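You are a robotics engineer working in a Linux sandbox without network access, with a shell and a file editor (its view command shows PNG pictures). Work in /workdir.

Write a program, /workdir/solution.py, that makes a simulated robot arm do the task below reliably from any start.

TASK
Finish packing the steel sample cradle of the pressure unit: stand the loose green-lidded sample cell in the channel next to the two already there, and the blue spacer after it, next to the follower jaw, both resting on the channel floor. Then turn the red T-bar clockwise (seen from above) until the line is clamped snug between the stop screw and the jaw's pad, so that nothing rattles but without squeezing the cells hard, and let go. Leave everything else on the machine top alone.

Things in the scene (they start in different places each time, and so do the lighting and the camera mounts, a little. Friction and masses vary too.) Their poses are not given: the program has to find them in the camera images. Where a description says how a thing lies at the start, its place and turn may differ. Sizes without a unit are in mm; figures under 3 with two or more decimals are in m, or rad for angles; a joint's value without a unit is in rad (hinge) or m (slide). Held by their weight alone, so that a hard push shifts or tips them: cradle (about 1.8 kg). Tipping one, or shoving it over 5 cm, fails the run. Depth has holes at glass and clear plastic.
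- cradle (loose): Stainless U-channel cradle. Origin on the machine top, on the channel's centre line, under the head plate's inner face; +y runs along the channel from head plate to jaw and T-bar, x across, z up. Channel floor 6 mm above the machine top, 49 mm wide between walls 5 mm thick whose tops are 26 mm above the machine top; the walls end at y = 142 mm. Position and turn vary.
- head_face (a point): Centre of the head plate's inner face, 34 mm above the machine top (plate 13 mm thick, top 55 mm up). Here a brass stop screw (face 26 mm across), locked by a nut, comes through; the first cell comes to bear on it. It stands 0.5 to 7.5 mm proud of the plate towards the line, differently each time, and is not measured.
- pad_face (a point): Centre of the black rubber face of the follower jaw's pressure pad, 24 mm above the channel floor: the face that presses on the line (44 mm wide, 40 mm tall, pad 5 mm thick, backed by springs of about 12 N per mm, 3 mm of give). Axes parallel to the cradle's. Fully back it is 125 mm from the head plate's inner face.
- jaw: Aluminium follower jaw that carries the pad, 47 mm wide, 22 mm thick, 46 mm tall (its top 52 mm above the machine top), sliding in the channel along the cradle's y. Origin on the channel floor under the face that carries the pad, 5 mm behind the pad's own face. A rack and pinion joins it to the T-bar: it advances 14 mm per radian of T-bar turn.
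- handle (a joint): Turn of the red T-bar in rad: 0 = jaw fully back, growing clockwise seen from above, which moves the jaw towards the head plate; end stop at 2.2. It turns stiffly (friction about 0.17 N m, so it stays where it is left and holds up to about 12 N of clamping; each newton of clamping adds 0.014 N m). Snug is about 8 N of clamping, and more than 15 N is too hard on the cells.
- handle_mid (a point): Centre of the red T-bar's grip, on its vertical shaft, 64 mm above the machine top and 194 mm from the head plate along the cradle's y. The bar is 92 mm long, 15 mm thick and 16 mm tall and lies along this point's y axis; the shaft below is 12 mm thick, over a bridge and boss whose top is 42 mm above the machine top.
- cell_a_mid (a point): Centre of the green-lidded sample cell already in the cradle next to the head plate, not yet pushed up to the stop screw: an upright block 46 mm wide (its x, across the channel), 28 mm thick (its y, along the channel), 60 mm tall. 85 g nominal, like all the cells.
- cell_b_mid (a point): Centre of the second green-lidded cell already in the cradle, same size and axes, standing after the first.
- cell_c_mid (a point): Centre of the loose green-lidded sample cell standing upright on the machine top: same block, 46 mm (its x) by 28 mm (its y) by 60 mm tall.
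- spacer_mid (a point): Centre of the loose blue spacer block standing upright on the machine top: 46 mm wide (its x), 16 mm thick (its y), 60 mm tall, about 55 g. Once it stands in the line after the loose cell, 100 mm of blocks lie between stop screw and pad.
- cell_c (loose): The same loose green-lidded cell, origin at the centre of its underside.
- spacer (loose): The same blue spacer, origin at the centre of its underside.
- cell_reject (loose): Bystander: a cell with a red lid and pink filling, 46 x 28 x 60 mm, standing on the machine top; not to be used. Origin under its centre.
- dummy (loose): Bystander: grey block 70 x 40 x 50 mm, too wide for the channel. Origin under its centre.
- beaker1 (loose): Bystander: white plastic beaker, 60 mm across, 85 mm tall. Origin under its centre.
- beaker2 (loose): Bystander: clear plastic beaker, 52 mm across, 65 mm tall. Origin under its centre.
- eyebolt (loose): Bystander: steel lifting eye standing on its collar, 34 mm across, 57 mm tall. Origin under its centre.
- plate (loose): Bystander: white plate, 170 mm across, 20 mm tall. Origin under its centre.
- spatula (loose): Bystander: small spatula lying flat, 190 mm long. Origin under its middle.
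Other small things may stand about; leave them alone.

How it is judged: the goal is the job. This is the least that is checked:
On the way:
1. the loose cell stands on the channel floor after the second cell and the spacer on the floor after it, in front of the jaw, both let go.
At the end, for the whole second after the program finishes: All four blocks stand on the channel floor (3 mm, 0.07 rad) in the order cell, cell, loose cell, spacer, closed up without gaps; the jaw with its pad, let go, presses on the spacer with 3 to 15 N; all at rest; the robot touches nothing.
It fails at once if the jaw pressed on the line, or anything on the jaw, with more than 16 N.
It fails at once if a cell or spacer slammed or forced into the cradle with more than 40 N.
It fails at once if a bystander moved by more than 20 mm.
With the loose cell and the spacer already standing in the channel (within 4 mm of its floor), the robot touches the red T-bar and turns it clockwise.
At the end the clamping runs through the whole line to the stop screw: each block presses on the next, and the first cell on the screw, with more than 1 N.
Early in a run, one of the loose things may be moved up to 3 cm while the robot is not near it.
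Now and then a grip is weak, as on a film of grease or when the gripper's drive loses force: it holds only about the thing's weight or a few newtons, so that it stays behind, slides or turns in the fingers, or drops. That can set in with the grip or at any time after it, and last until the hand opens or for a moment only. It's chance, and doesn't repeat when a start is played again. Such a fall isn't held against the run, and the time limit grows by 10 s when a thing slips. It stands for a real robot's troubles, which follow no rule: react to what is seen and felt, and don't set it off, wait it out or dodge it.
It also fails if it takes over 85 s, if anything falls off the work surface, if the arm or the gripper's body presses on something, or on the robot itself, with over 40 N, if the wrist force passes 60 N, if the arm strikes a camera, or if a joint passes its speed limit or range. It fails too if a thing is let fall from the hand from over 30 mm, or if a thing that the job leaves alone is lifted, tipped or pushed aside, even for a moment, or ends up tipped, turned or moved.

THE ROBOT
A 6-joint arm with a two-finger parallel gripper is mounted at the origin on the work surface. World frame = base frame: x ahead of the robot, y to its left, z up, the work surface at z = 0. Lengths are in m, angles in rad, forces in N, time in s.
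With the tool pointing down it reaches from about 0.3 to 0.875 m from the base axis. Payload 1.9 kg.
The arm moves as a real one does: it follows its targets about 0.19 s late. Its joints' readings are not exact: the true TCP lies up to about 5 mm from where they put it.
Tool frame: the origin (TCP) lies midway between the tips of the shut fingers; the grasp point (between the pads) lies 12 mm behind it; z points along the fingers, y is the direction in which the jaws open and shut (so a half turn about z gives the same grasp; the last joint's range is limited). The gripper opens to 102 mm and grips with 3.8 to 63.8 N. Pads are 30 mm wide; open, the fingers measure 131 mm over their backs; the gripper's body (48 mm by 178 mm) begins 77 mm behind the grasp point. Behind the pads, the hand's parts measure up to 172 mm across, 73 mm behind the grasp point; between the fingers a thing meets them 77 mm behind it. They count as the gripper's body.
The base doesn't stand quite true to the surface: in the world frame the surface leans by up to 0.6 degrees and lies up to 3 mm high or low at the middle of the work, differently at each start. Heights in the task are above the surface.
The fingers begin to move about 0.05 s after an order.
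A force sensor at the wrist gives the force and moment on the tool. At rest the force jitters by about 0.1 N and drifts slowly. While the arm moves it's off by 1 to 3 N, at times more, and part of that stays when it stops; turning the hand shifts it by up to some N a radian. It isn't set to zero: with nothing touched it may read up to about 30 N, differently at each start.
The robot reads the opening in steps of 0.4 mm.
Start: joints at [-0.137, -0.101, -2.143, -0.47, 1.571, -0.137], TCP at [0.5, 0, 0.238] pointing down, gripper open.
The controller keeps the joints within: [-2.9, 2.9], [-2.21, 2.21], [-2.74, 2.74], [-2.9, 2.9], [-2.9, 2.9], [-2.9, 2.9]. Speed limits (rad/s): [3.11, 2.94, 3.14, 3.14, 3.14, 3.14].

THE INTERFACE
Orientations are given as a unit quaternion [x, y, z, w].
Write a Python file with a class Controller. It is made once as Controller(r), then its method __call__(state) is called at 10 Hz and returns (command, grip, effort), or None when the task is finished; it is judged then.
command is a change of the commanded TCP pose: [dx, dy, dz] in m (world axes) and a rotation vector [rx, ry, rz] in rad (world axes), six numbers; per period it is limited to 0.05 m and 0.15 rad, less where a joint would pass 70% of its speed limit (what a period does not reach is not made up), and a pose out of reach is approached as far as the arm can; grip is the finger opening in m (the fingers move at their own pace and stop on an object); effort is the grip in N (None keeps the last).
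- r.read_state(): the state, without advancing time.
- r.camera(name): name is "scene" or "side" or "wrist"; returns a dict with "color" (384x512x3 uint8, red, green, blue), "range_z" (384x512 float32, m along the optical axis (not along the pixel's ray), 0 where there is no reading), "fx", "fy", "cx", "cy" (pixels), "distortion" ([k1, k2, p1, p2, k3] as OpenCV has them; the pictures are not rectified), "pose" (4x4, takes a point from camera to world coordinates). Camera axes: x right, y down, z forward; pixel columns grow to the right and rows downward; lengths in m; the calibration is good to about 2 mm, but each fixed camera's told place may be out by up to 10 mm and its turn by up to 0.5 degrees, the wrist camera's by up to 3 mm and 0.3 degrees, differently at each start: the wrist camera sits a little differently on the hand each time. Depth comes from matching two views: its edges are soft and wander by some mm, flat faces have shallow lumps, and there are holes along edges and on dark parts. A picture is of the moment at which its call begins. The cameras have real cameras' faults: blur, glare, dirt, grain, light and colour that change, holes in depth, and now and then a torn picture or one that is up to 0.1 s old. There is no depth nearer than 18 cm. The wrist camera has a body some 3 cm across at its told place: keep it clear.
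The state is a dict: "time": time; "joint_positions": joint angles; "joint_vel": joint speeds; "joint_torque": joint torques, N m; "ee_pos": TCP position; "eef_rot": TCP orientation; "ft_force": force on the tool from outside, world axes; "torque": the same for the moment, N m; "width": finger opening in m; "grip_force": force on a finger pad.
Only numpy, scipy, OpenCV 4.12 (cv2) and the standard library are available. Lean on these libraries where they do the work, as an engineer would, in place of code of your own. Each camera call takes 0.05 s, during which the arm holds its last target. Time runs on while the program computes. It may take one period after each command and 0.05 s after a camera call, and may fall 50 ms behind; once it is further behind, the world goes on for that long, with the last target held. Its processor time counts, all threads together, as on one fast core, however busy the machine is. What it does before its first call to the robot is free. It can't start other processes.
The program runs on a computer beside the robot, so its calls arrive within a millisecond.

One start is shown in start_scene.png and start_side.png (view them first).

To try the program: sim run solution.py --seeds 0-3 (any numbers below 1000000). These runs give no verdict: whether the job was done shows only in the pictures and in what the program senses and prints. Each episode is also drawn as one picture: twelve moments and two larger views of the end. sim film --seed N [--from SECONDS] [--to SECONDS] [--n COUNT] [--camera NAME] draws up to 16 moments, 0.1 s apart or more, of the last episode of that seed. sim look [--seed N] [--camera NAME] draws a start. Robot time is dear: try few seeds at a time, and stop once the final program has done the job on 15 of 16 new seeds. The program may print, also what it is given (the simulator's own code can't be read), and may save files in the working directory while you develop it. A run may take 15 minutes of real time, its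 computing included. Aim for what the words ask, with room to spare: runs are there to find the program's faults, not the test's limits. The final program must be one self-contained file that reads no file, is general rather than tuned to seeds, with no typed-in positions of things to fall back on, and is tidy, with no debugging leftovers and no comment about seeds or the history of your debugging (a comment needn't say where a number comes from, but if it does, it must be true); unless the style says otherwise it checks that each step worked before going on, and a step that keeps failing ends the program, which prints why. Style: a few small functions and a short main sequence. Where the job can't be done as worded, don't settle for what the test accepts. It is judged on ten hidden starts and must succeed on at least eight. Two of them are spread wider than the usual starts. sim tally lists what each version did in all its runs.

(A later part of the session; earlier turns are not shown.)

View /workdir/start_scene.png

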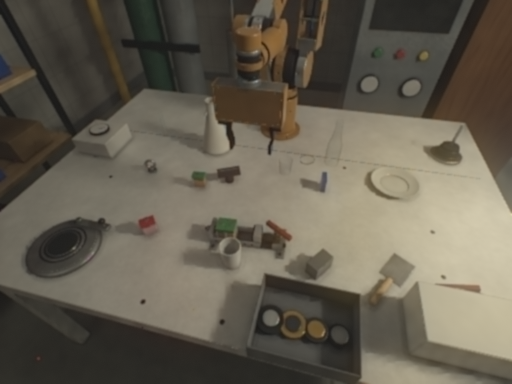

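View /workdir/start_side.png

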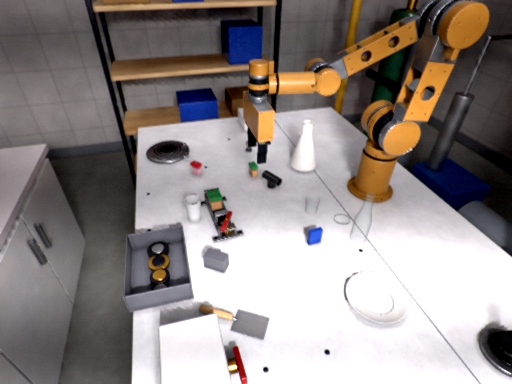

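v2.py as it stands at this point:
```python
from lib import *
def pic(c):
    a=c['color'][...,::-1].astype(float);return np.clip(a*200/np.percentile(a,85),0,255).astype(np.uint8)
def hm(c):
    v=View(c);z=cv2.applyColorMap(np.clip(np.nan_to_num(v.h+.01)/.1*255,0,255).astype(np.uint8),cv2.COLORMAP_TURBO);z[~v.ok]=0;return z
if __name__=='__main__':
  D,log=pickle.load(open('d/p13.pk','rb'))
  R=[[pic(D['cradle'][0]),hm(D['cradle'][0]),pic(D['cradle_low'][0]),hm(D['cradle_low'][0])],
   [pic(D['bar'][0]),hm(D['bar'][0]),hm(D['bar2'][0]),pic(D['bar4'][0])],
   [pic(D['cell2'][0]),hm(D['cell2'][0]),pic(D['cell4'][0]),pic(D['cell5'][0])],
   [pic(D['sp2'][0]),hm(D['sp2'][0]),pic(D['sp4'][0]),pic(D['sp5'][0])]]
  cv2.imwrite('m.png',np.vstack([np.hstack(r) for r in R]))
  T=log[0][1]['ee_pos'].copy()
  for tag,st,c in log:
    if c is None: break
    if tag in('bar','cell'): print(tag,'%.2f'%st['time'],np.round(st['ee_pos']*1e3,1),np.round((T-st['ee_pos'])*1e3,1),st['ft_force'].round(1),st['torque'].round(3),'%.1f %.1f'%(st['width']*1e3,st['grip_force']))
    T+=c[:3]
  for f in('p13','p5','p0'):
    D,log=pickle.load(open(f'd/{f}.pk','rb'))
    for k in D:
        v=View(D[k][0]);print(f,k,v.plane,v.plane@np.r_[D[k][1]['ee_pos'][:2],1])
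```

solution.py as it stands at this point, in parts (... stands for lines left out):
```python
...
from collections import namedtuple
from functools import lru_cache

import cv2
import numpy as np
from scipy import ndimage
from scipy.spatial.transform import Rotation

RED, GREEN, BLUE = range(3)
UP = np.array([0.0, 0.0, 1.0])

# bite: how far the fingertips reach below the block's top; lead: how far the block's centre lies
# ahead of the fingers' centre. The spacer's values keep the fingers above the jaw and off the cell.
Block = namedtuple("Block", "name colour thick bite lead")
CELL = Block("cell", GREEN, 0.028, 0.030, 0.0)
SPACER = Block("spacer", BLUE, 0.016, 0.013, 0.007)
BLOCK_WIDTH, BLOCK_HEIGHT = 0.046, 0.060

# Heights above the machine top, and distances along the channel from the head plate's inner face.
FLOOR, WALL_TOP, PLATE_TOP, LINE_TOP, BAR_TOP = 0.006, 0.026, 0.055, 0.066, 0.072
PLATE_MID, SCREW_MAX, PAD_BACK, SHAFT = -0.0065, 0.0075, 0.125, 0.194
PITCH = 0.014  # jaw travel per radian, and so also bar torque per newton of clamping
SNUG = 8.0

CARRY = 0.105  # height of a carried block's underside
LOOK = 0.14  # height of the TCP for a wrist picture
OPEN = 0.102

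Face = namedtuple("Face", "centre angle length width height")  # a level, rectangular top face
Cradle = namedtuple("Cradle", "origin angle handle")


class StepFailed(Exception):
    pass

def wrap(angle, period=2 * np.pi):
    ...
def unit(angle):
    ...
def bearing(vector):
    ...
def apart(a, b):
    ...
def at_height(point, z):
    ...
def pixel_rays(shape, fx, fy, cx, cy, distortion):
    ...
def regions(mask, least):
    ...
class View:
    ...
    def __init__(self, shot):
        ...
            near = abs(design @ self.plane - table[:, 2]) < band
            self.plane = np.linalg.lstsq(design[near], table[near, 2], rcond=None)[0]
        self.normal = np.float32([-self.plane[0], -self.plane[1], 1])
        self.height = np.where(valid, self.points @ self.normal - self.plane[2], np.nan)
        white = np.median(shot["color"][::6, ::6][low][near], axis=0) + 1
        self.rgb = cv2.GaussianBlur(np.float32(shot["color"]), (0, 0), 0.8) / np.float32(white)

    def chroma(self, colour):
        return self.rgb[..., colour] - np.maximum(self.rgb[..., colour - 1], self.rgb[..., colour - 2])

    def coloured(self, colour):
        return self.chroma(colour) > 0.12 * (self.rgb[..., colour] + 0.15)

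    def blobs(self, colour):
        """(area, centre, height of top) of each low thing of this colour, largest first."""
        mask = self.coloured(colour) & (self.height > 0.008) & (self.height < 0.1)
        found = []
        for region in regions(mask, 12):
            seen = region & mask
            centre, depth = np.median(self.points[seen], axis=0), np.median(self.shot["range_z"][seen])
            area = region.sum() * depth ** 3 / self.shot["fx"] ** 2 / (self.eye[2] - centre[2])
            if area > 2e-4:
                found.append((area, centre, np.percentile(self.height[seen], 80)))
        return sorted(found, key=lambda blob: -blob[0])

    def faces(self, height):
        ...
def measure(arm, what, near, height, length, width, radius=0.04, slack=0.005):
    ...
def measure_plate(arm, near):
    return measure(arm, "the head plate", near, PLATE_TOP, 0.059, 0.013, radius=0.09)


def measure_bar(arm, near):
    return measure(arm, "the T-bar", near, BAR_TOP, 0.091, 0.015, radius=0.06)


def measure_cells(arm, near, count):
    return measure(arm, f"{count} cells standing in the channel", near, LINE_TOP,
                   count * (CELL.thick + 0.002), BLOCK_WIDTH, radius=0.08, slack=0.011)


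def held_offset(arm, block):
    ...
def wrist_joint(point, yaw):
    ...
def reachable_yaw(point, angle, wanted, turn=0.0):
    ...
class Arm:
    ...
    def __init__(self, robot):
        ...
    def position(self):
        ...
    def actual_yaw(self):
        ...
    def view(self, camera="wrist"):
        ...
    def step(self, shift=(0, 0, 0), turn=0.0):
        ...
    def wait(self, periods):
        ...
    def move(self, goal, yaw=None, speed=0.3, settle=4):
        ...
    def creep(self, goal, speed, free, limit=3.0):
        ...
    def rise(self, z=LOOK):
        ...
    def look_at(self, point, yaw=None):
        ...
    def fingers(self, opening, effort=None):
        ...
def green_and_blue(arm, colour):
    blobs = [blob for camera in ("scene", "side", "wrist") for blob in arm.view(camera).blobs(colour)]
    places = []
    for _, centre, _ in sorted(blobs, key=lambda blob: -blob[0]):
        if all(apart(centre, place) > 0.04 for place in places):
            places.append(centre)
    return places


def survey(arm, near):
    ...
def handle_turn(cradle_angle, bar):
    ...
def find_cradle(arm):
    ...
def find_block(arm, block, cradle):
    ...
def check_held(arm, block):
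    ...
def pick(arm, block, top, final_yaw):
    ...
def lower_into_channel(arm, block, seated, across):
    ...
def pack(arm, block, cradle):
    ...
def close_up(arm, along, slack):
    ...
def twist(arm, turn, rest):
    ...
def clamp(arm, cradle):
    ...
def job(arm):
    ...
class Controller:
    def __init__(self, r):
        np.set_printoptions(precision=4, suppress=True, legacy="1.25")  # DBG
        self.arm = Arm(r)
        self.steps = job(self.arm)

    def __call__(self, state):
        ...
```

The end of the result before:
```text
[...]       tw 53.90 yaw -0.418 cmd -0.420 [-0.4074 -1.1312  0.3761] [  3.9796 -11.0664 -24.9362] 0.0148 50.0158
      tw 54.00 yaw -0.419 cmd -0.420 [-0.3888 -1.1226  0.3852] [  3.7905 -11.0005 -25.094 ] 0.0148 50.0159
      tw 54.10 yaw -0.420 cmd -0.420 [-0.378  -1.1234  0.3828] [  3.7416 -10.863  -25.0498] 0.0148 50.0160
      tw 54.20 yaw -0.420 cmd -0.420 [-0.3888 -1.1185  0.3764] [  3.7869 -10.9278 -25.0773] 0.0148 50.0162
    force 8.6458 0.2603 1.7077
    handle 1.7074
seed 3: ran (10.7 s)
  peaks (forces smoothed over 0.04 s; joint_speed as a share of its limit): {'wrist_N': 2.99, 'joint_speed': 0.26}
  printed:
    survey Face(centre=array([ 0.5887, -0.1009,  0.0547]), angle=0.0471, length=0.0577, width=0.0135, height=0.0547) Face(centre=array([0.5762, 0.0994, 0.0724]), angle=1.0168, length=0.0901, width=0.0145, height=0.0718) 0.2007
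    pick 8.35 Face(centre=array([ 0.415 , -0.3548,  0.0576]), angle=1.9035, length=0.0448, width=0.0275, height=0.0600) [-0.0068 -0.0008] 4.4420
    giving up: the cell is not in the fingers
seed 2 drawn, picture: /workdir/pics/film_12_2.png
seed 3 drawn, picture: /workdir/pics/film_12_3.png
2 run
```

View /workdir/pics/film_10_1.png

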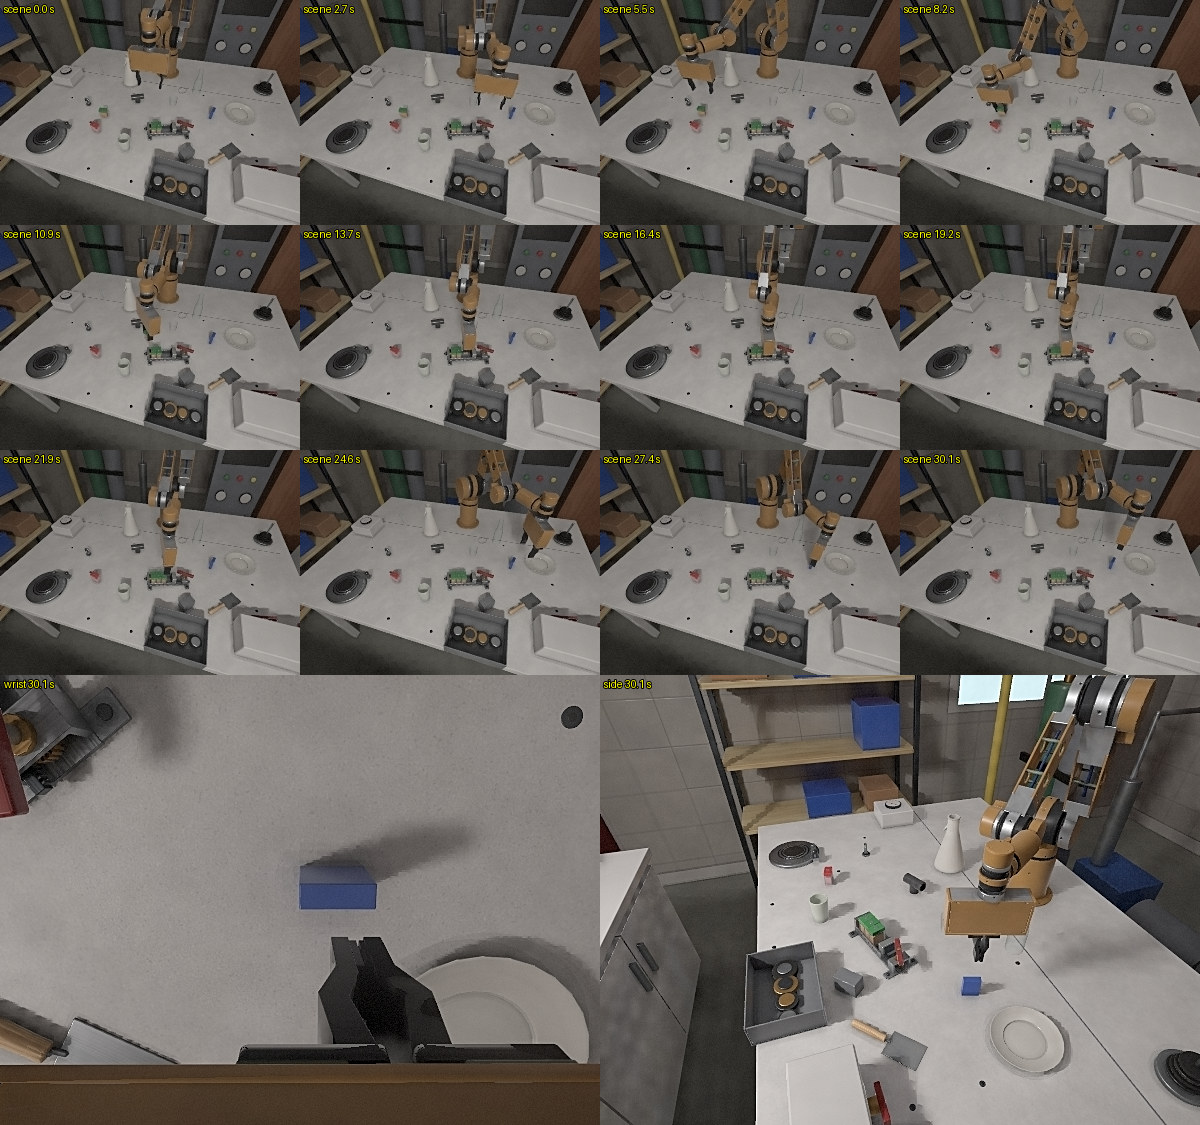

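```bash
cd /workdir; cat > v4.py <<'E'
from v2 import *
R=[]
for f in('p13','p5','p0'):
    D,log=pickle.load(open(f'd/{f}.pk','rb'));r=[];r2=[]
    for k in('cell4','cell5','sp4','sp5'):
        r.append(cv2.resize(pic(D[k][0])[190:340,210:420],None,fx=2,fy=2));v=View(D[k][0]);i=1 if k[0]=='c' else 2
        ch=v.rgb[...,i]-np.maximum(v.rgb[...,i-1],v.rgb[...,i-2])
        r2.append(cv2.resize(cv2.applyColorMap(np.clip(ch*600+30,0,255).astype(np.uint8),cv2.COLORMAP_TURBO)[190:340,210:420],None,fx=2,fy=2))
    R+=[np.hstack(r),np.hstack(r2)]
    print(sorted({round(s['grip_force']) for _,s,_ in log}))
cv2.imwrite('m.png',np.vstack(R))
# kinematics
from scipy.optimize import least_squares
S=[s for f in('p13','p5','p0') for _,s,_ in pickle.load(open(f'd/{f}.pk','rb'))[1]]
q=np.array([s['joint_positions'] for s in S]);p=np.array([s['ee_pos'] for s in S])
r=p[:,0]*np.cos(q[:,0])+p[:,1]*np.sin(q[:,0]);print('side',np.mean(-p[:,0]*np.sin(q[:,0])+p[:,1]*np.cos(q[:,0])))
A=np.c_[np.sin(q[:,1]),np.cos(q[:,1]),np.sin(q[:,1]-q[:,2]),np.cos(q[:,1]-q[:,2]),np.ones(len(q))]
print(np.linalg.lstsq(A,r,rcond=None)[:2],np.linalg.lstsq(A,p[:,2],rcond=None)[:2])
E
python3 v4.py
```

View /workdir/m.png

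```text
[0, 8, 12]
[0, 7, 8, 12]
[0, 8, 12]
side 0.06828212923815791
(array([ 0.3547, -0.0038,  0.3584,  0.0005,  0.2161]), array([0.0007])) (array([-0.0012,  0.3528, -0.0007,  0.3596,  0.0513]), array([0.0006]))
```

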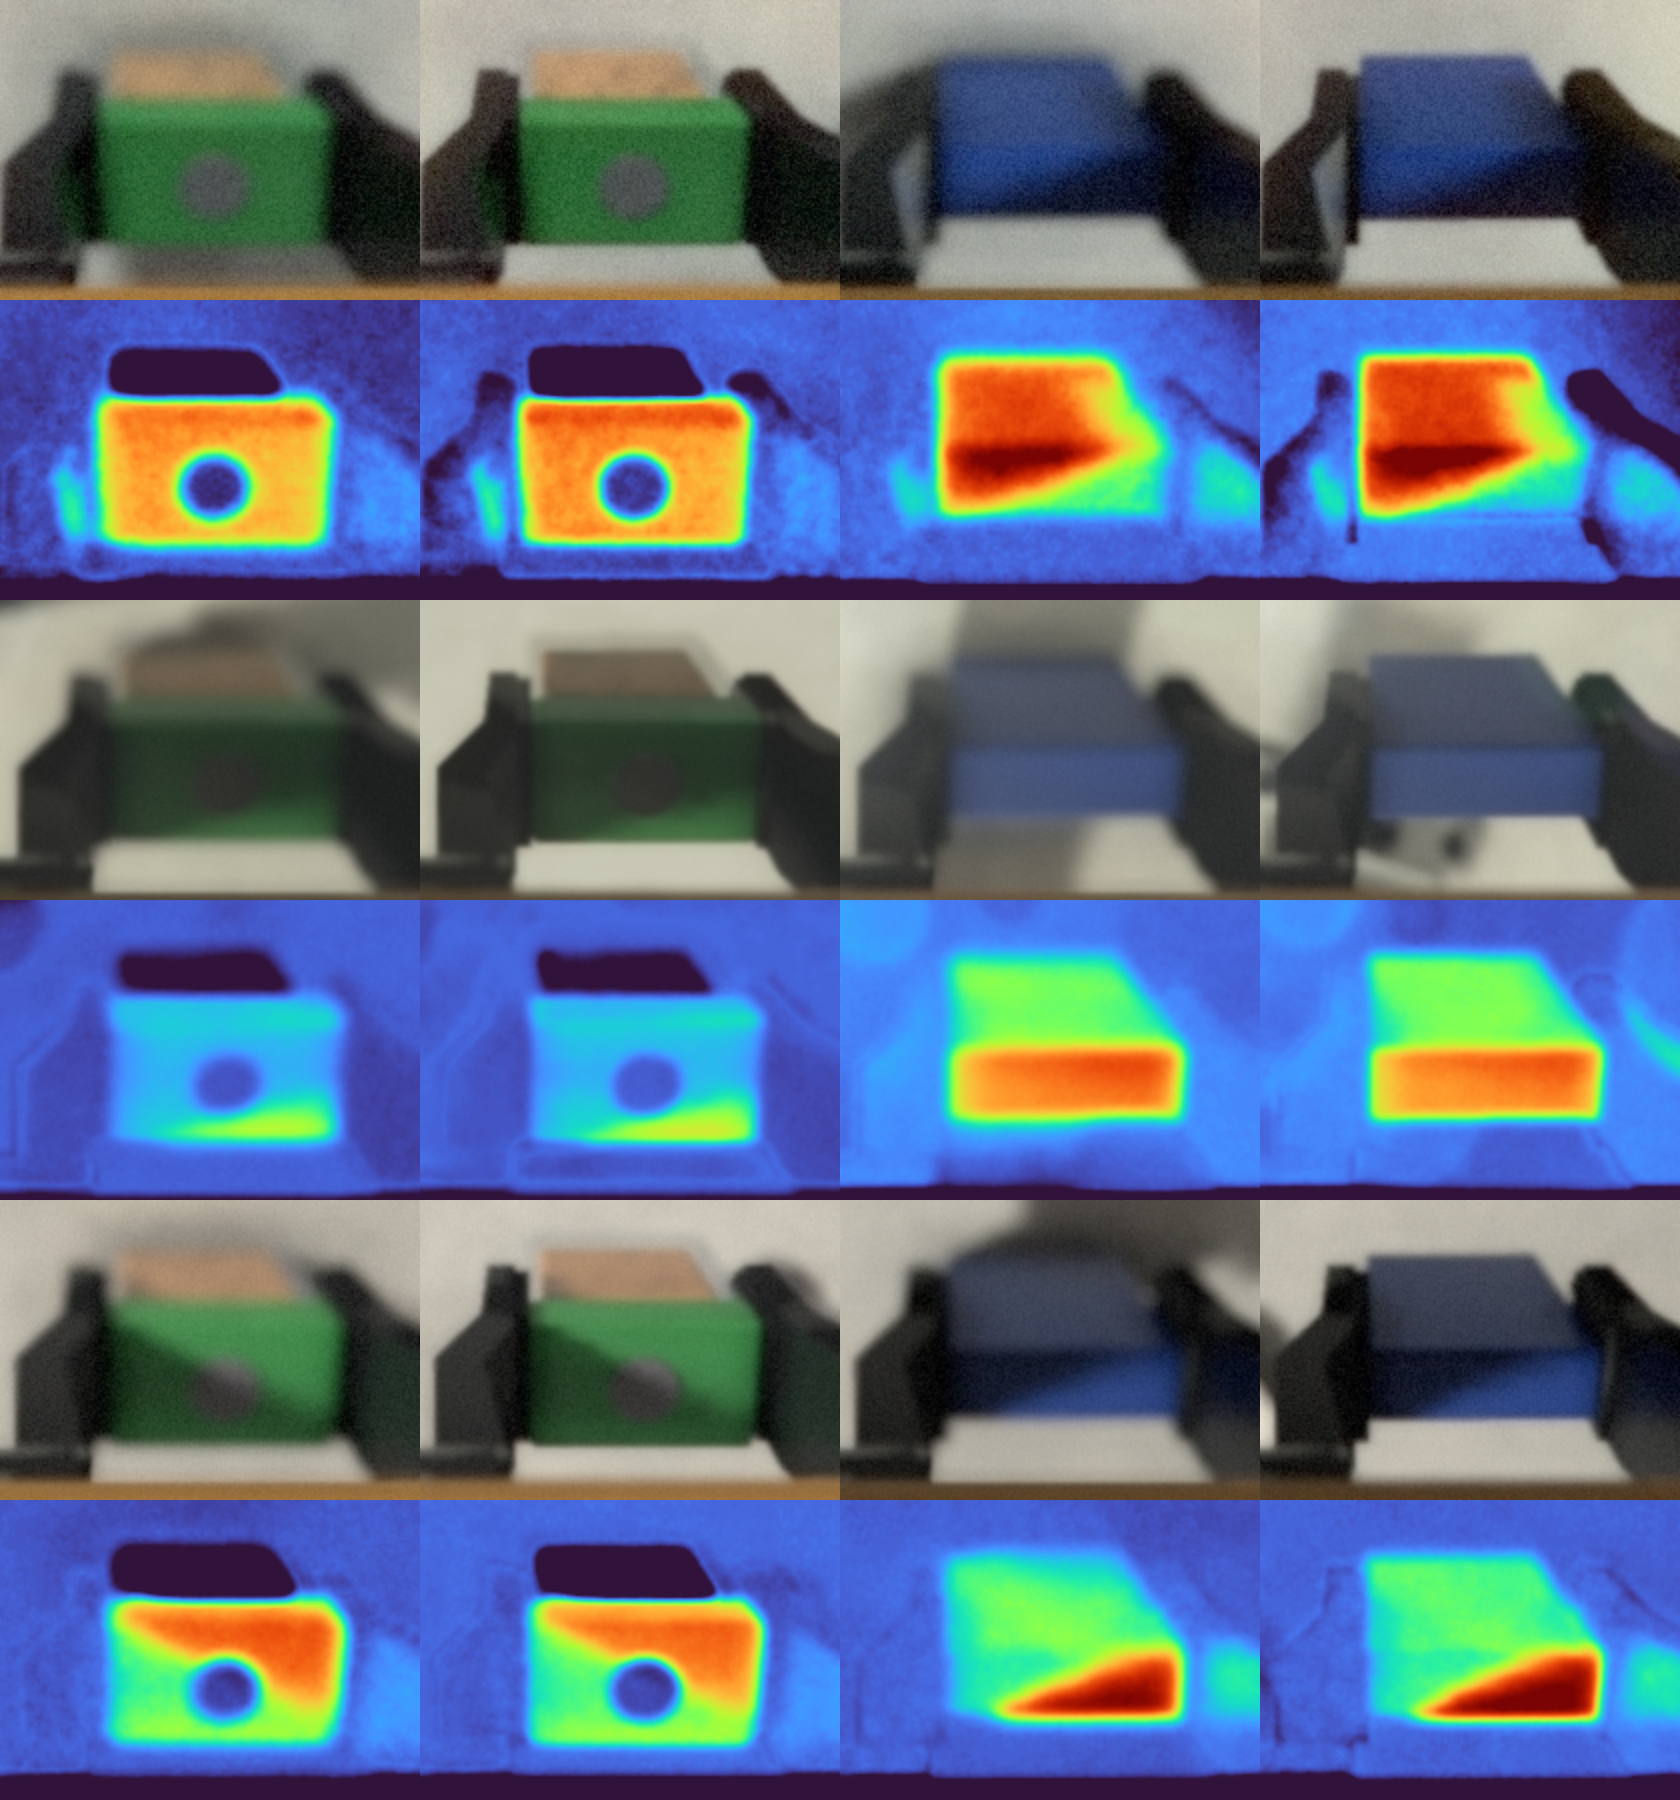

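```bash
cd /workdir; python3 - <<'E'
s=open('solution.py').read()
a=s.index('def measure_cells'); b=s.index('class Controller')
new='''def line_marks(view, origin, angle):
    """The whole millimetres along the channel at which the top of a seated block shows."""
    offsets = view.points[abs(view.height - LINE_TOP) < 0.003] - origin
    along, across = offsets @ unit(angle), offsets @ unit(angle + np.pi / 2)
    inside = (abs(across) < 0.02) & (along > 0) & (along < PAD_BACK)
    return np.flatnonzero(np.bincount(np.int32(along[inside] * 1000), minlength=1) > 8) / 1000


def held_offset(arm, block):
    """Where the wrist camera sees the centre of the held block's top: (ahead of, left of) the TCP."""
    step, found = 0.0002, []
    ahead, left = block.lead + np.arange(-0.022, 0.022, step), np.arange(-0.03, 0.03, step)
    span, band = round(BLOCK_WIDTH / step), round(0.014 / step)
    grid = (arm.position + block.bite * UP + ahead[:, None, None] * unit(arm.yaw)
            + left[:, None] * unit(arm.yaw + np.pi / 2))
    for _ in range(3):
        view = arm.view()
        chroma = np.maximum(view.chroma(block.colour), 0)
        top = cv2.remap(chroma, *view.pixels(grid), cv2.INTER_LINEAR)
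        rear = np.argmax(ndimage.gaussian_filter1d(top[:, abs(left) < 0.02].mean(1), 4, order=1)[:-band])
        sides = ndimage.gaussian_filter1d(top[rear + 10:rear + band].mean(0), 4, order=1)
        side = np.argmax(sides[:-span] - sides[span:])
        found.append([ahead[rear] + block.thick / 2, left[side] + BLOCK_WIDTH / 2])
    return np.median(found, axis=0)


def sightings(arm, colour):
    """The places where any camera sees a thing of this colour, largest first."""
    blobs = [blob for camera in CAMERAS for blob in arm.view(camera).blobs(colour)]
    places = []
    for blob in sorted(blobs, key=lambda blob: -blob.area):
        if all(apart(blob.centre, place) > 0.04 for place in places):
            places.append(blob.centre)
    return places


# ---------------------------------------------------------------- moving

def wrist_joint(point, yaw):
    """Roughly the last joint's angle with the hand over a point."""
    return bearing(point) - 0.12 - yaw


def reachable_yaw(point, angle, wanted, turn=0.0):
    """Of a grasp's half-turn twins, the one nearest `wanted` that leaves room for a clockwise turn."""
    twins = wrap(angle, np.pi) + np.pi * np.arange(-2, 3)
    return min((yaw for yaw in twins if -2.8 < wrist_joint(point, yaw) < 2.8 - turn),
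               key=lambda yaw: abs(yaw - wanted))


class Arm:
    """Keeps the hand's commanded pose: yaw is the bearing of its camera side, lean tips it that way."""

    def __init__(self, robot):
        self.robot, self.state = robot, robot.read_state()
        self.target, self.lean = self.position, 0.0
        self.yaw = bearing(Rotation.from_quat(self.state["eef_rot"]).apply([1, 0, 0]))
        self.opening, self.effort = OPEN, BLOCK_GRIP
        self.held_width = None

    @property
    def position(self):
        return np.array(self.state["ee_pos"])

    @property
    def grip_is_firm(self):
        return self.state["grip_force"] > 0.6 * self.effort

    def view(self, camera="wrist"):
        return View(self.robot.camera(camera))

    def step(self, shift=(0, 0, 0), turn=0.0, tip=0.0):
        before = Rotation.from_euler("ZY", [self.yaw, self.lean])
        self.target, self.yaw, self.lean = self.target + shift, self.yaw + turn, self.lean + tip
        yield np.r_[shift, (Rotation.from_euler("ZY", [self.yaw, self.lean]) * before.inv()).as_rotvec()]
        if self.held_width and not self.grip_is_firm: print("   weak %.2f" % self.state["time"], self.position, self.state["width"], round(self.state["grip_force"], 1))  # DBG
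        if self.held_width and self.state["width"] < self.held_width - 0.005:
            self.held_width, self.opening = None, OPEN
            raise StepFailed("it slipped out of the fingers")

    def wait(self, periods):
        """Hold still; returns the mean force and moment."""
        readings = []
        for _ in range(periods):
            yield from self.step()
            readings.append([self.state["ft_force"], self.state["torque"]])
        return np.mean(readings, axis=0)

    def move(self, goal, yaw=None, lean=None, speed=0.3, settle=4):
        shift = goal - self.target
        turn = 0.0 if yaw is None else yaw - self.yaw
        tip = 0.0 if lean is None else lean - self.lean
        twist = wrist_joint(goal, turn) - wrist_joint(self.target, 0)
        seconds = max(np.linalg.norm(shift) / speed, 1.05 * np.hypot(turn, tip), abs(twist) / 1.2)
        for share in np.diff(-np.cos(np.linspace(0, np.pi, int(10 * seconds) + 4)) / 2):
            yield from self.step(shift * share, turn * share, tip * share)
        for _ in range(settle):
            yield from self.step()

    def creep(self, goal, speed, free, limit=3.0):
        """Move slowly along a straight line; stops and returns True if something resists."""
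        distance = np.linalg.norm(goal - self.target) + 1e-9
        way, periods = (goal - self.target) / distance, int(10 * distance / speed) + 1
        for period in range(periods + 2):
            yield from self.step(way * distance / periods * (period < periods))
            if (free - self.state["ft_force"]) @ way > limit:
                yield from self.step(way * ((self.position - self.target) @ way))
                return True
        return False

    def rise(self, z):
        if self.target[2] < z - 0.005:
            yield from self.move(at_height(self.target, z), speed=0.2, settle=0)

    def look_at(self, point, yaw=None):
        """Bring the wrist camera over a point."""
        yield from self.rise(LOOK - 0.02)
        if yaw is None:
            yaw = np.clip(self.yaw, wrist_joint(point, 2.6), wrist_joint(point, -2.6))
        self.opening = OPEN
        yield from self.move(at_height(point - 0.05 * unit(yaw), LOOK), yaw, 0.0)

    def grip(self, width):
        """Close on a thing of this width, gripping afresh if the fingers report too little force."""
        for _ in range(3):
            self.opening, self.effort = 0.0, BLOCK_GRIP
            yield from self.wait(4)
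            if self.grip_is_firm and abs(self.state["width"] - width) < 0.003:
                self.held_width = width
                return
            print(f"poor grip: {self.state['grip_force']:.1f} N at {self.state['width'] * 1000:.0f} mm")
            yield from self.release(width)
        raise StepFailed("cannot get a firm grip")

    def release(self, width):
        self.held_width, self.opening = None, width + 0.018
        yield from self.wait(3)


# ---------------------------------------------------------------- finding

def handle_turn(cradle_angle, bar):
    """The bar lies along the channel at zero turn."""
    return wrap(cradle_angle - bar.angle - 1.1, np.pi) + 1.1


def survey(arm, near):
    """The cradle's pose and the handle's turn, from a look at the head plate and one at the T-bar."""
    yield from arm.look_at(near)
    plate = measure_plate(arm, near)
    view = arm.view()
    rough = max(plate.angle + np.array([-0.5, 0.5]) * np.pi,
                key=lambda angle: len(line_marks(view, plate.centre, angle)))
    shaft = plate.centre + (SHAFT - PLATE_MID) * unit(rough)
    yield from arm.look_at(shaft)
    bar = measure_bar(arm, shaft)
    print("survey", plate, bar, apart(bar.centre, plate.centre))  # DBG
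    if abs(apart(bar.centre, plate.centre) - (SHAFT - PLATE_MID)) > 0.004:
        raise StepFailed("head plate and T-bar do not fit together")
    angle = bearing(bar.centre - plate.centre)
    return Cradle(cradle_origin(plate, angle), angle, handle_turn(angle, bar))


def cradle_origin(plate, angle):
    return plate.centre - PLATE_MID * unit(angle) - plate.height * UP


def find_cradle(arm):
    for rank in (0, 0, 1, 2):
        places = sightings(arm, GREEN)
        try:
            if rank < len(places):
                return (yield from survey(arm, places[rank]))
        except StepFailed as failure:
            print(f"looking for the cradle: {failure}")
            dump(arm)  # DBG
    raise StepFailed("cannot find the cradle")


def find_block(arm, block, cradle):
    """Bring the wrist camera over a loose block; returns its coloured blob."""
    packed = cradle.origin + 0.035 * unit(cradle.angle)
    for place in [place for place in sightings(arm, block.colour) if apart(place, packed) > 0.05][:3]:
        for _ in range(3):
            yield from arm.look_at(place)
            blobs = [blob for blob in arm.view().blobs(block.colour)
                     if apart(blob.centre, place) < 0.08 and apart(blob.centre, packed) > 0.03]
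            if not blobs:
                break
            if apart(blobs[0].centre, place) < 0.035:
                return blobs[0]
            place = blobs[0].centre
    raise StepFailed("cannot find it")


# ---------------------------------------------------------------- packing

def pick(arm, block, top, next_yaw):
    """Grip a standing block across its width and lift it; returns how it sat in the hand."""
    yaw = reachable_yaw(top.centre, top.angle + np.pi / 2, (arm.yaw + next_yaw) / 2)
    grasp = top.centre - block.lead * unit(yaw) - block.bite * UP
    arm.opening = BLOCK_WIDTH + 0.02
    yield from arm.move(at_height(grasp, top.centre[2] + 0.04), yaw, settle=1)
    yield from arm.move(grasp, speed=0.1)
    yield from arm.grip(BLOCK_WIDTH)
    seat = held_offset(arm, block)
    print("pick", arm.state["time"], top, seat)  # DBG
    yield from arm.rise(CARRY + BLOCK_HEIGHT - block.bite)
    return seat


def lower_into_channel(arm, seated, across):
    """Lower the held block to the floor, feeling sideways for the channel if it lands on a wall."""
    rim = seated + (WALL_TOP - FLOOR) * UP
    free, _ = yield from arm.wait(1)
    yield from arm.move(at_height(seated, arm.target[2] - 0.01), settle=0)
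    yield from arm.move(rim + 0.004 * UP, speed=0.09, settle=3)
    rim += (arm.target - arm.position) @ across * across
    for nudge in (0, 0.0015, -0.0015, 0.003, -0.003):
        if nudge:
            yield from arm.move(arm.target + 0.003 * UP, settle=0)
        yield from arm.step((rim - arm.target) @ across * across + nudge * across)
        if not (yield from arm.creep(at_height(arm.target, rim[2] - 0.004), 0.012, free)):
            break
    else:
        raise StepFailed("it does not enter the channel")
    landed = ((yield from arm.creep(at_height(arm.target, seated[2] + 0.002), 0.025, free))
              or (yield from arm.creep(at_height(arm.target, seated[2] - 0.006), 0.007, free)))
    print("  floor", arm.state["time"], "nudge", nudge, landed, (arm.position - seated) * 1e3)  # DBG
    if arm.position[2] > seated[2] + 0.012:
        raise StepFailed("it does not reach the channel floor")


def push_line(arm, shift):
    """Push the line along with the held cell, stopping early at the stop screw."""
    yield from arm.move(arm.target + 0.001 * UP, settle=0)
    free, _ = yield from arm.wait(2)
    hit = yield from arm.creep(arm.target + shift, 0.007, free)
    print("  push", arm.state["time"], hit, shift)  # DBG
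    yield from arm.step(-0.0007 * shift / np.linalg.norm(shift))
    yield from arm.creep(arm.target - 0.003 * UP, 0.007, free)


def place(arm, block, cradle, seat, yaw):
    """Stand the held block in the channel, between the line's end and the pad, and let go."""
    along, across = unit(cradle.angle), unit(cradle.angle + np.pi / 2)
    pad = PAD_BACK - PITCH * cradle.handle
    above = cradle.origin + (block.line + 0.012 - block.thick / 2) * along - block.lead * unit(yaw)
    yield from arm.move(at_height(above, arm.target[2]), yaw)
    origin = cradle_origin(measure_plate(arm, cradle.origin), cradle.angle)
    if apart(origin, cradle.origin) > 0.009:
        raise StepFailed("the cradle has moved")
    marks = line_marks(arm.view(), origin, cradle.angle)
    line_end = block.line - block.thick + np.clip(marks.min(initial=0.01), 0, 0.01)
    # A block that has slid down in the fingers appears nearer to the obliquely looking camera.
    now = held_offset(arm, block)
    slid = (now[0] - seat[0]) / 0.55
    print("hover", arm.state["time"], "end", line_end, marks[[0, -1]], "pad", pad, now, slid, origin - cradle.origin)  # DBG
    gap = min(0.006, 0.6 * (pad - line_end - block.thick))
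    seated = (origin + (line_end + gap + block.thick / 2) * along - block.lead * unit(yaw)
              - (seat[1] + now[1]) / 2 * unit(yaw + np.pi / 2)
              + (LINE_TOP - block.bite + (slid if slid > 0.003 else 0)) * UP)
    yield from lower_into_channel(arm, seated, across)
    if block is CELL:
        room = pad - (line_end + gap + CELL.thick) - SPACER.thick
        if room < 0.011:
            yield from push_line(arm, (room - 0.012) * along)
    yield from arm.release(BLOCK_WIDTH)


def put_back(arm, block, top):
    """Stand the held block where it was picked up."""
    yield from arm.rise(CARRY + BLOCK_HEIGHT - block.bite)
    yield from arm.move(at_height(top.centre, arm.target[2]),
                        reachable_yaw(top.centre, top.angle + np.pi / 2, arm.yaw), settle=0)
    yield from arm.move(top.centre, speed=0.12)
    free, _ = yield from arm.wait(2)
    yield from arm.creep(top.centre - (block.bite + 0.015) * UP, 0.015, free)
    yield from arm.release(BLOCK_WIDTH)


def is_packed(arm, block, cradle):
    """Whether the blocks seated in the channel add up to the line's length with this one in it."""
    yield from arm.look_at(cradle.origin + 0.05 * unit(cradle.angle))
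    length = np.median([len(line_marks(arm.view(), cradle.origin, cradle.angle)) for _ in range(3)]) / 1000
    print("  line", arm.state["time"], length)  # DBG
    return length > block.line - 0.007


def pack(arm, block, cradle):
    """Fetch a block and stand it at the end of the line; returns the cradle as last seen."""
    for _ in range(5):
        slot = cradle.origin + block.line * unit(cradle.angle)
        yaw = reachable_yaw(slot, cradle.angle, bearing(slot) + wrap(cradle.angle + np.pi - bearing(slot)))
        try:
            blob = yield from find_block(arm, block, cradle)
            top = measure(arm, "it standing", blob.centre, BLOCK_HEIGHT, BLOCK_WIDTH, block.thick)
            seat = yield from pick(arm, block, top, yaw)
            yield from place(arm, block, cradle, seat, yaw)
        except StepFailed as failure:
            print(f"{block.name}: {failure}")
            if arm.held_width:
                yield from put_back(arm, block, top)
                cradle = yield from survey(arm, cradle.origin)
                continue
            yield from arm.look_at(arm.position)
            dump(arm)  # DBG
        if apart(arm.target, slot) < 0.12 and (yield from is_packed(arm, block, cradle)):
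            return cradle
    raise StepFailed(f"cannot get the {block.name} into the channel")


# ---------------------------------------------------------------- clamping

def twist(arm, turn, rest):
    """One period of turning the gripped bar, giving way to side loads; returns the clockwise torque."""
    load = arm.state["torque"] - rest
    yield from arm.step(np.clip(0.00006 * np.cross(UP, load), -0.0003, 0.0003), -turn)
    TW.append(np.r_[arm.state["time"], arm.yaw, arm.state["torque"] - rest, arm.state["width"]])  # DBG
    if turn and (not arm.grip_is_firm or arm.state["width"] > BAR_THICK + 0.001):
        raise StepFailed("the grip on the T-bar gave way")
    return arm.state["torque"][2] - rest[2]


def take_bar(arm, cradle):
    """Grip the T-bar over its shaft; returns the handle's turn and the unloaded wrist moment."""
    shaft = cradle.origin + SHAFT * unit(cradle.angle)
    yaw = reachable_yaw(shaft, cradle.angle - cradle.handle, arm.yaw, turn=LAST_TURN - cradle.handle)
    yield from arm.look_at(shaft, yaw)
    bar = measure_bar(arm, shaft)
    handle = handle_turn(cradle.angle, bar)
    arm.opening = BAR_THICK + 0.025
    yield from arm.move(bar.centre + 0.02 * UP, yaw + cradle.handle - handle, settle=0)
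    yield from arm.move(bar.centre - 0.019 * UP, speed=0.1)
    _, rest = yield from arm.wait(2)
    yield from arm.grip(BAR_THICK)
    for period in range(8):
        arm.effort = BLOCK_GRIP if period < 4 else BAR_GRIP
        yield from twist(arm, 0, rest)
    return handle, rest


def turn_snug(arm, handle, rest):
    """Turn until the torque has risen by the snug amount above the running friction just before."""
    for _ in range(8 if handle > FREE_TURN - 0.1 else 0):  # back off, to feel the friction alone first
        yield from twist(arm, -0.03, rest)
        handle -= 0.03
    turns, torques, force = [], [], 0.0
    while force < SNUG - 0.5:
        if handle > LAST_TURN:
            raise StepFailed("the jaw meets no line")
        turn = 0.002 if force > 2 else 0.012 if handle > FREE_TURN else 0.04
        handle += turn
        turns.append(handle)
        torques.append((yield from twist(arm, turn, rest)))
        friction = [torque for at, torque in zip(turns[2:], torques[2:]) if 0.08 < handle - at < 0.2]
        force = (np.mean(torques[-2:]) - np.median(friction)) / PITCH if friction else 0.0
    for _ in range(3):
        torques.append((yield from twist(arm, 0, rest)))
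    print("snug", arm.state["time"], handle, force, np.median(friction), (np.array(torques[-16:]) - np.median(friction)).round(3) / PITCH, np.abs(np.array(TW)[-20:, 2:4]).max(), np.abs(np.array(TW)[:, 2:4]).max())  # DBG
    if handle < FREE_TURN:
        raise StepFailed("the jaw is blocked before the line has closed up")
    return handle


def clamp(arm, cradle):
    shaft = cradle.origin + SHAFT * unit(cradle.angle)
    for _ in range(4):
        try:
            handle, rest = yield from take_bar(arm, cradle)
            handle = yield from turn_snug(arm, handle, rest)
            yield from arm.release(BAR_THICK)
            yield from arm.look_at(shaft)
            if abs(handle_turn(cradle.angle, measure_bar(arm, shaft)) - handle) > 0.06:
                raise StepFailed("the T-bar is not where it was turned to")
            print("DONE", arm.state["time"])  # DBG
            c2 = yield from survey(arm, cradle.origin + 0.02 * unit(cradle.angle)); print("moved", c2.origin - cradle.origin, c2.angle - cradle.angle, c2.handle)  # DBG
            return
        except StepFailed as failure:
            print(f"clamping: {failure}")
            yield from arm.release(BAR_THICK)
    raise StepFailed("cannot clamp the line")


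def job(arm):
    try:
        cradle = yield from find_cradle(arm)
        cradle = yield from pack(arm, CELL, cradle)
        cradle = yield from pack(arm, SPACER, cradle)
        yield from clamp(arm, cradle)
        print("packed and clamped")
    except StepFailed as failure:
        print(f"giving up: {failure}")


TW = []  # DBG
def dump(arm):  # DBG
    import pickle; n = "/workdir/d/f%d.pk" % (abs(arm.state["torque"][0]) * 1e7 % 1e5); print("dump", n)  # DBG
    pickle.dump({c: arm.robot.camera(c) for c in CAMERAS}, open(n, "wb"))  # DBG
'''
s=s[:a]+new+s[b:]
s=s.replace('"name colour thick bite lead")','"name colour thick line bite lead")').replace('0.028, 0.030','0.028, 0.084, 0.030').replace('0.016, 0.013','0.016, 0.100, 0.013')
s=s.replace("# bite: how far the fingertips reach below the block's top; lead: how far the block's centre lies\n# ahead of the fingers' centre. The spacer's values keep the fingers above the jaw and off the cell.","# line: the line's length once the block is in it; bite: how far the fingertips reach below its top;\n# lead: how far its centre lies ahead of the fingers' centre. The pads are wider than the spacer, so\n# its bite and lead keep them above the jaw and off the cell.")
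s=s.replace("SNUG = 8.0\n","""SNUG = 8.0  # N
FREE_TURN, LAST_TURN = 1.08, 1.95  # the pad meets the closed-up line between these turns
BAR_THICK = 0.015
BLOCK_GRIP, BAR_GRIP = 15.0, 50.0  # N
""").replace("PLATE_MID, SCREW_MAX, PAD_BACK, SHAFT = -0.0065, 0.0075,","PLATE_MID, PAD_BACK, SHAFT = -0.0065,")
s=s.replace("RED, GREEN, BLUE = range(3)",'CAMERAS = ("scene", "side", "wrist")\nGREEN, BLUE = 1, 2')
s=s.replace('Face = namedtuple','Blob = namedtuple("Blob", "area centre height")\nFace = namedtuple')
s=s.replace("found.append((area, centre, np.percentile(self.height[seen], 80)))","found.append(Blob(area, centre, np.percentile(self.height[seen], 90)))").replace("key=lambda blob: -blob[0])","key=lambda blob: -blob.area)").replace('(area, centre, height of top) of each low thing of this colour','The things of this colour on the machine top')
s=s.replace("    def chroma(self",'''    def pixels(self, points):
        """Columns and rows at which world points appear."""
        local = ((points - self.eye) @ self.shot["pose"][:3, :3]).reshape(-1, 3)
        x, y, z = np.float32(local.T).reshape(3, *points.shape[:-1])
        return x / z * self.shot["fx"] + self.shot["cx"], y / z * self.shot["fy"] + self.shot["cy"]

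    def chroma(self''')
s=s.replace('legacy="1.25"','legacy="1.25", linewidth=200')
open('solution.py','w').write(s)
E
cat > go.sh <<'E'
sim run ${2:-solution.py} --seeds $1 | sed -E 's/([0-9]\.[0-9]{4})[0-9]+/\1/g; s/array|centre=|forces smoothed.*limit//g' | cut -c1-260 | tee -a all.log
E
bash go.sh 3-8
```

```text
seed 3: ran (56.45 s)
  peaks (): {'wrist_N': 9.45, 'joint_speed': 0.53}
  printed:
    survey Face(([ 0.5886, -0.1008,  0.0547]), angle=0.0650, length=0.0578, width=0.0132, height=0.0548) Face(([0.5761, 0.0992, 0.0724]), angle=1.0178, length=0.0901, width=0.0145, height=0.0718) 0.2004
    poor grip: 5.3 N at 46 mm
    pick 8.45 Face(([ 0.415 , -0.355 ,  0.0576]), angle=1.9101, length=0.0450, width=0.0280, height=0.0599) [ 0.001  -0.0012]
    hover 12.2 end 0.064 [0.008 0.063] pad 0.1163 [-0.0004 -0.001 ] -0.0025 [-0.0019  0.0002 -0.    ]
      floor 17.45 nudge 0 False [-0.2965 -0.178  -5.3237]
      push 19.55 False [ 0.0006 -0.0096 -0.    ]
      line 22.15 0.085
    pick 27.65 Face(([0.3911, 0.3515, 0.0592]), angle=1.0142, length=0.0456, width=0.0165, height=0.0599) [ 0.0092 -0.0014]
    hover 30.6 end 0.0880 [0.004 0.087] pad 0.1163 [ 0.009 -0.001] -0.0003 [-0.0022  0.0006 -0.0002]
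      floor 34.95 nudge 0 True [ 0.3014 -0.2639  1.2936]
      line 36.55 0.102
    snug 50.55 1.7738 7.5296 0.2596 [-0.5     0.2143  0.1429  0.2857  0.4286  0.2857  0.6429  1.7143  3.9286  5.7857  6.5714  7.0714  8.      8.0714  7.9286  8.0714] 0.6126 0.8210
    DONE 52.25
    survey Face(([ 0.5887, -0.1013,  0.0549]), angle=0.0434, length=0.0579, width=0.0133, height=0.0549) Face(([0.5768, 0.0989, 0.0724]), angle=3.0017, length=0.0892, width=0.0145, height=0.0718) 0.2005
    moved [ 0.0002 -0.0004  0.0001] -0.0031 1.7699
    packed and clamped
seed 4: ran (54.15 s)
  peaks (): {'wrist_N': 9.5, 'joint_speed': 0.43}
  printed:
    survey Face(([0.5949, 0.0125, 0.0554]), angle=2.8480, length=0.0579, width=0.0139, height=0.0548) Face(([0.652 , 0.2044, 0.0721]), angle=0.8992, length=0.0909, width=0.0144, height=0.0718) 0.2002
    pick 9.35 Face(([ 0.4624, -0.1391,  0.0614]), angle=2.7090, length=0.0456, width=0.0275, height=0.0600) [ 0.0024 -0.0014]
    hover 11.9 end 0.064 [0.008 0.064] pad 0.1196 [ 0.002 -0.001] -0.0007 [-0.0026  0.     -0.0001]
      floor 16.25 nudge 0 True [0.0989 0.1668 1.0876]
      push 17.95 False [-0.0018 -0.0061 -0.    ]
      line 20.45 0.085
    pick 26.65 Face(([0.4995, 0.2414, 0.0607]), angle=2.0122, length=0.0459, width=0.0157, height=0.0600) [ 0.0102 -0.0016]
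    hover 30.7 end 0.0910 [0.007 0.09 ] pad 0.1196 [ 0.0096 -0.0012] -0.0010 [-0.0028  0.0005 -0.0003]
      floor 35.15 nudge 0 True [0.4922 0.2353 0.9783]
      line 36.75 0.103
    snug 48.25 1.3245 7.5870 0.2549 [1.6429 1.7143 1.6429 1.7857 2.7857 4.0714 5.2857 5.6429 5.7143 6.7857 7.2857 7.2857 7.9286 7.7857 7.8571 8.0714] 1.1765 1.1765
    DONE 49.95
    survey Face(([0.5947, 0.0122, 0.0554]), angle=2.8407, length=0.0585, width=0.0134, height=0.0548) Face(([0.6532, 0.204 , 0.0721]), angle=3.1017, length=0.0896, width=0.0147, height=0.0719) 0.2005
    moved [-0.0001 -0.0004  0.    ] -0.0060 1.3149
    packed and clamped
seed 5: ran (54.5 s)
  peaks (): {'wrist_N': 9.69, 'joint_speed': 0.43}
  printed:
    survey Face(([ 0.6306, -0.0868,  0.0521]), angle=2.9893, length=0.0579, width=0.0136, height=0.0549) Face(([0.6601, 0.1116, 0.0712]), angle=0.9358, length=0.0905, width=0.0146, height=0.0720) 0.2005
    pick 7.15 Face(([0.433 , 0.2991, 0.0604]), angle=1.6615, length=0.0452, width=0.0276, height=0.0600) [ 0.0008 -0.0024]
    hover 10.6 end 0.064 [0.008 0.064] pad 0.1181 [ 0.0002 -0.0018] -0.0010 [-0.0055 -0.0003 -0.    ]
      floor 14.9 nudge 0 True [0.0338 0.0061 1.6862]
      push 16.8 False [-0.0012 -0.0077 -0.    ]
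      line 19.3 0.086
    pick 24.3 Face(([ 0.5387, -0.355 ,  0.0551]), angle=0.5696, length=0.0453, width=0.0164, height=0.0601) [ 0.0096 -0.0022]
    hover 27.25 end 0.0870 [0.003 0.088] pad 0.1181 [ 0.0082 -0.002 ] -0.0025 [-0.0056  0.0002 -0.0002]
      floor 31.5 nudge 0 True [ 0.3233 -0.056   2.1184]
      line 33.1 0.104
    snug 48.6 1.7785 8.1012 -0.3648 [6.2857 6.2857 6.5714 6.5    6.7143 7.0714 7.2143 7.5714 7.7143 7.6429 7.6429 8.0714 8.1429 8.0714 8.7857 8.8571] 0.6506 1.0516
    DONE 50.3
    survey Face(([ 0.6294, -0.0881,  0.0523]), angle=2.9740, length=0.0584, width=0.0132, height=0.0550) Face(([0.6614, 0.1098, 0.0711]), angle=2.8389, length=0.0901, width=0.0147, height=0.0720) 0.2004
    moved [-0.0011 -0.0014  0.    ] -0.0130 1.7128
    packed and clamped
seed 6: ran (53.95 s)
  peaks (): {'wrist_N': 9.23, 'joint_speed': 0.43}
  printed:
    survey Face(([ 0.6618, -0.0452,  0.0599]), angle=3.0550, length=0.0572, width=0.0138, height=0.0545) Face(([0.6788, 0.154 , 0.0775]), angle=1.1600, length=0.0902, width=0.0146, height=0.0716) 0.1999
    pick 8.95 Face(([0.4068, 0.2371, 0.0668]), angle=2.6887, length=0.0451, width=0.0276, height=0.0597) [ 0.0026 -0.0022]
    hover 11.5 end 0.064 [0.008 0.063] pad 0.1204 [ 0.0016 -0.0018] -0.0018 [-0.0027  0.0014 -0.0001]
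      floor 15.85 nudge 0 True [ 0.4289 -0.0372  0.9758]
      push 17.35 False [-0.0005 -0.0055 -0.    ]
      line 19.65 0.084
    pick 24.45 Face(([ 0.5023, -0.2211,  0.0656]), angle=0.5825, length=0.0453, width=0.0160, height=0.0598) [ 0.0092 -0.0022]
    hover 27.1 end 0.092 [0.008 0.091] pad 0.1204 [ 0.0078 -0.0022] -0.0025 [-0.0028  0.0017 -0.0002]
      floor 31.45 nudge 0 True [0.4444 0.1057 0.9625]
      line 33.05 0.102
    snug 48.05 1.7320 7.8981 -0.5446 [-0.9286 -1.6429 -0.7857  0.0714  2.4286  3.6429  4.9286  5.5714  6.5     6.5714  7.2143  7.5714  8.2857  7.9286  8.4286  8.5   ] 1.3100 1.3100
    DONE 49.75
    survey Face(([ 0.6615, -0.0459,  0.0601]), angle=3.0258, length=0.0577, width=0.0133, height=0.0547) Face(([0.6805, 0.1535, 0.0774]), angle=2.8989, length=0.0888, width=0.0147, height=0.0715) 0.2002
    moved [-0.0003 -0.0007  0.0001] -0.0102 1.7181
    packed and clamped
seed 7: ran (51.25 s)
  peaks (): {'wrist_N': 18.85, 'joint_speed': 0.5}
  printed:
    survey Face(([ 0.627 , -0.0991,  0.0573]), angle=2.9574, length=0.0581, width=0.0138, height=0.0548) Face(([0.6646, 0.0975, 0.0763]), angle=1.0462, length=0.0904, width=0.0145, height=0.0719) 0.2001
    pick 7.75 Face(([ 0.5564, -0.2589,  0.061 ]), angle=2.1206, length=0.0452, width=0.0276, height=0.0600) [ 0.0016 -0.0008]
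    hover 11.8 end 0.064 [0.008 0.063] pad 0.1203 [ 0.0004 -0.0006] -0.0021 [-0.0007 -0.0001 -0.0003]
      floor 15.95 nudge 0 True [0.3091 0.1064 2.1679]
      push 17.55 False [-0.0011 -0.0056 -0.    ]
      line 19.85 0.084
    pick 24.35 Face(([0.5811, 0.276 , 0.0654]), angle=2.8241, length=0.0456, width=0.0157, height=0.0600) [ 0.0086 -0.0002]
    hover 26.8 end 0.0910 [0.007 0.09 ] pad 0.1203 [ 0.01 -0.  ] 0.0025 [-0.001   0.0003 -0.0004]
      floor 30.55 nudge 0 True [1.1282 0.0886 5.4021]
      line 32.05 0.102
    snug 45.35 1.5629 7.7004 0.0387 [ 0.0714  0.     -0.1429 -0.5    -0.5714  1.      2.0714  4.3571  6.      6.8571  7.0714  7.5     7.8571  8.3571  8.4286  8.4286] 0.9436 1.0998
    DONE 47.05
    survey Face(([ 0.6271, -0.0992,  0.0574]), angle=2.9238, length=0.0570, width=0.0135, height=0.0548) Face(([0.6652, 0.0975, 0.0763]), angle=2.9674, length=0.0890, width=0.0144, height=0.0718) 0.2003
    moved [ 0.0002 -0.0001  0.    ] -0.0019 1.5540
    packed and clamped
seed 8: ran (56.95 s)
  peaks (): {'wrist_N': 17.42, 'joint_speed': 0.45}
  printed:
    survey Face(([ 0.4607, -0.1227,  0.0563]), angle=0.1963, length=0.0580, width=0.0134, height=0.0547) Face(([0.4197, 0.0735, 0.073 ]), angle=1.2060, length=0.0901, width=0.0149, height=0.0717) 0.2004
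    poor grip: 5.0 N at 46 mm
    pick 9.85 Face(([ 0.4054, -0.2669,  0.0619]), angle=2.7236, length=0.0453, width=0.0276, height=0.0599) [ 0.0008 -0.0002]
    hover 12.2 end 0.064 [0.008 0.063] pad 0.1170 [0.0002 0.0004] -0.0010 [-0.001   0.0006 -0.0002]
      floor 16.65 nudge 0 True [ 0.2786 -0.3939  0.6065]
      push 18.65 False [ 0.0018 -0.0088 -0.    ]
      line 21.15 0.084
    pick 27.75 Face(([0.3574, 0.3157, 0.0614]), angle=2.3746, length=0.0457, width=0.0155, height=0.0598) [ 0.0078 -0.0002]
    hover 31.6 end 0.0890 [0.005 0.088] pad 0.1170 [ 0.0076 -0.0002] -0.0003 [-0.0012  0.0009 -0.0004]
      floor 36.05 nudge 0 True [ 0.6522 -0.5207  0.8562]
      line 37.65 0.102
    snug 51.05 1.6769 7.6401 0.1862 [-0.2143 -0.5714 -0.7857 -0.4286 -0.3571  0.1429  2.3571  3.6429  5.1429  6.3571  7.5     7.2143  8.0714  8.4286  7.8571  7.9286] 1.0403 1.0403
    DONE 52.75
    survey Face(([ 0.4608, -0.123 ,  0.0563]), angle=0.1770, length=0.0573, width=0.0138, height=0.0547) Face(([0.4207, 0.0735, 0.073 ]), angle=0.1118, length=0.0893, width=0.0148, height=0.0718) 0.2005
    moved [ 0.0001 -0.0003  0.    ] -0.0045 1.6601
    packed and clamped
seed 3 drawn, picture: /workdir/pics/film_18_3.png
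seed 4 drawn, picture: /workdir/pics/film_18_4.png
seed 5 drawn, picture: /workdir/pics/film_18_5.png
seed 6 drawn, picture: /workdir/pics/film_18_6.png
seed 7 drawn, picture: /workdir/pics/film_18_7.png
seed 8 drawn, picture: /workdir/pics/film_18_8.png
6 run
```

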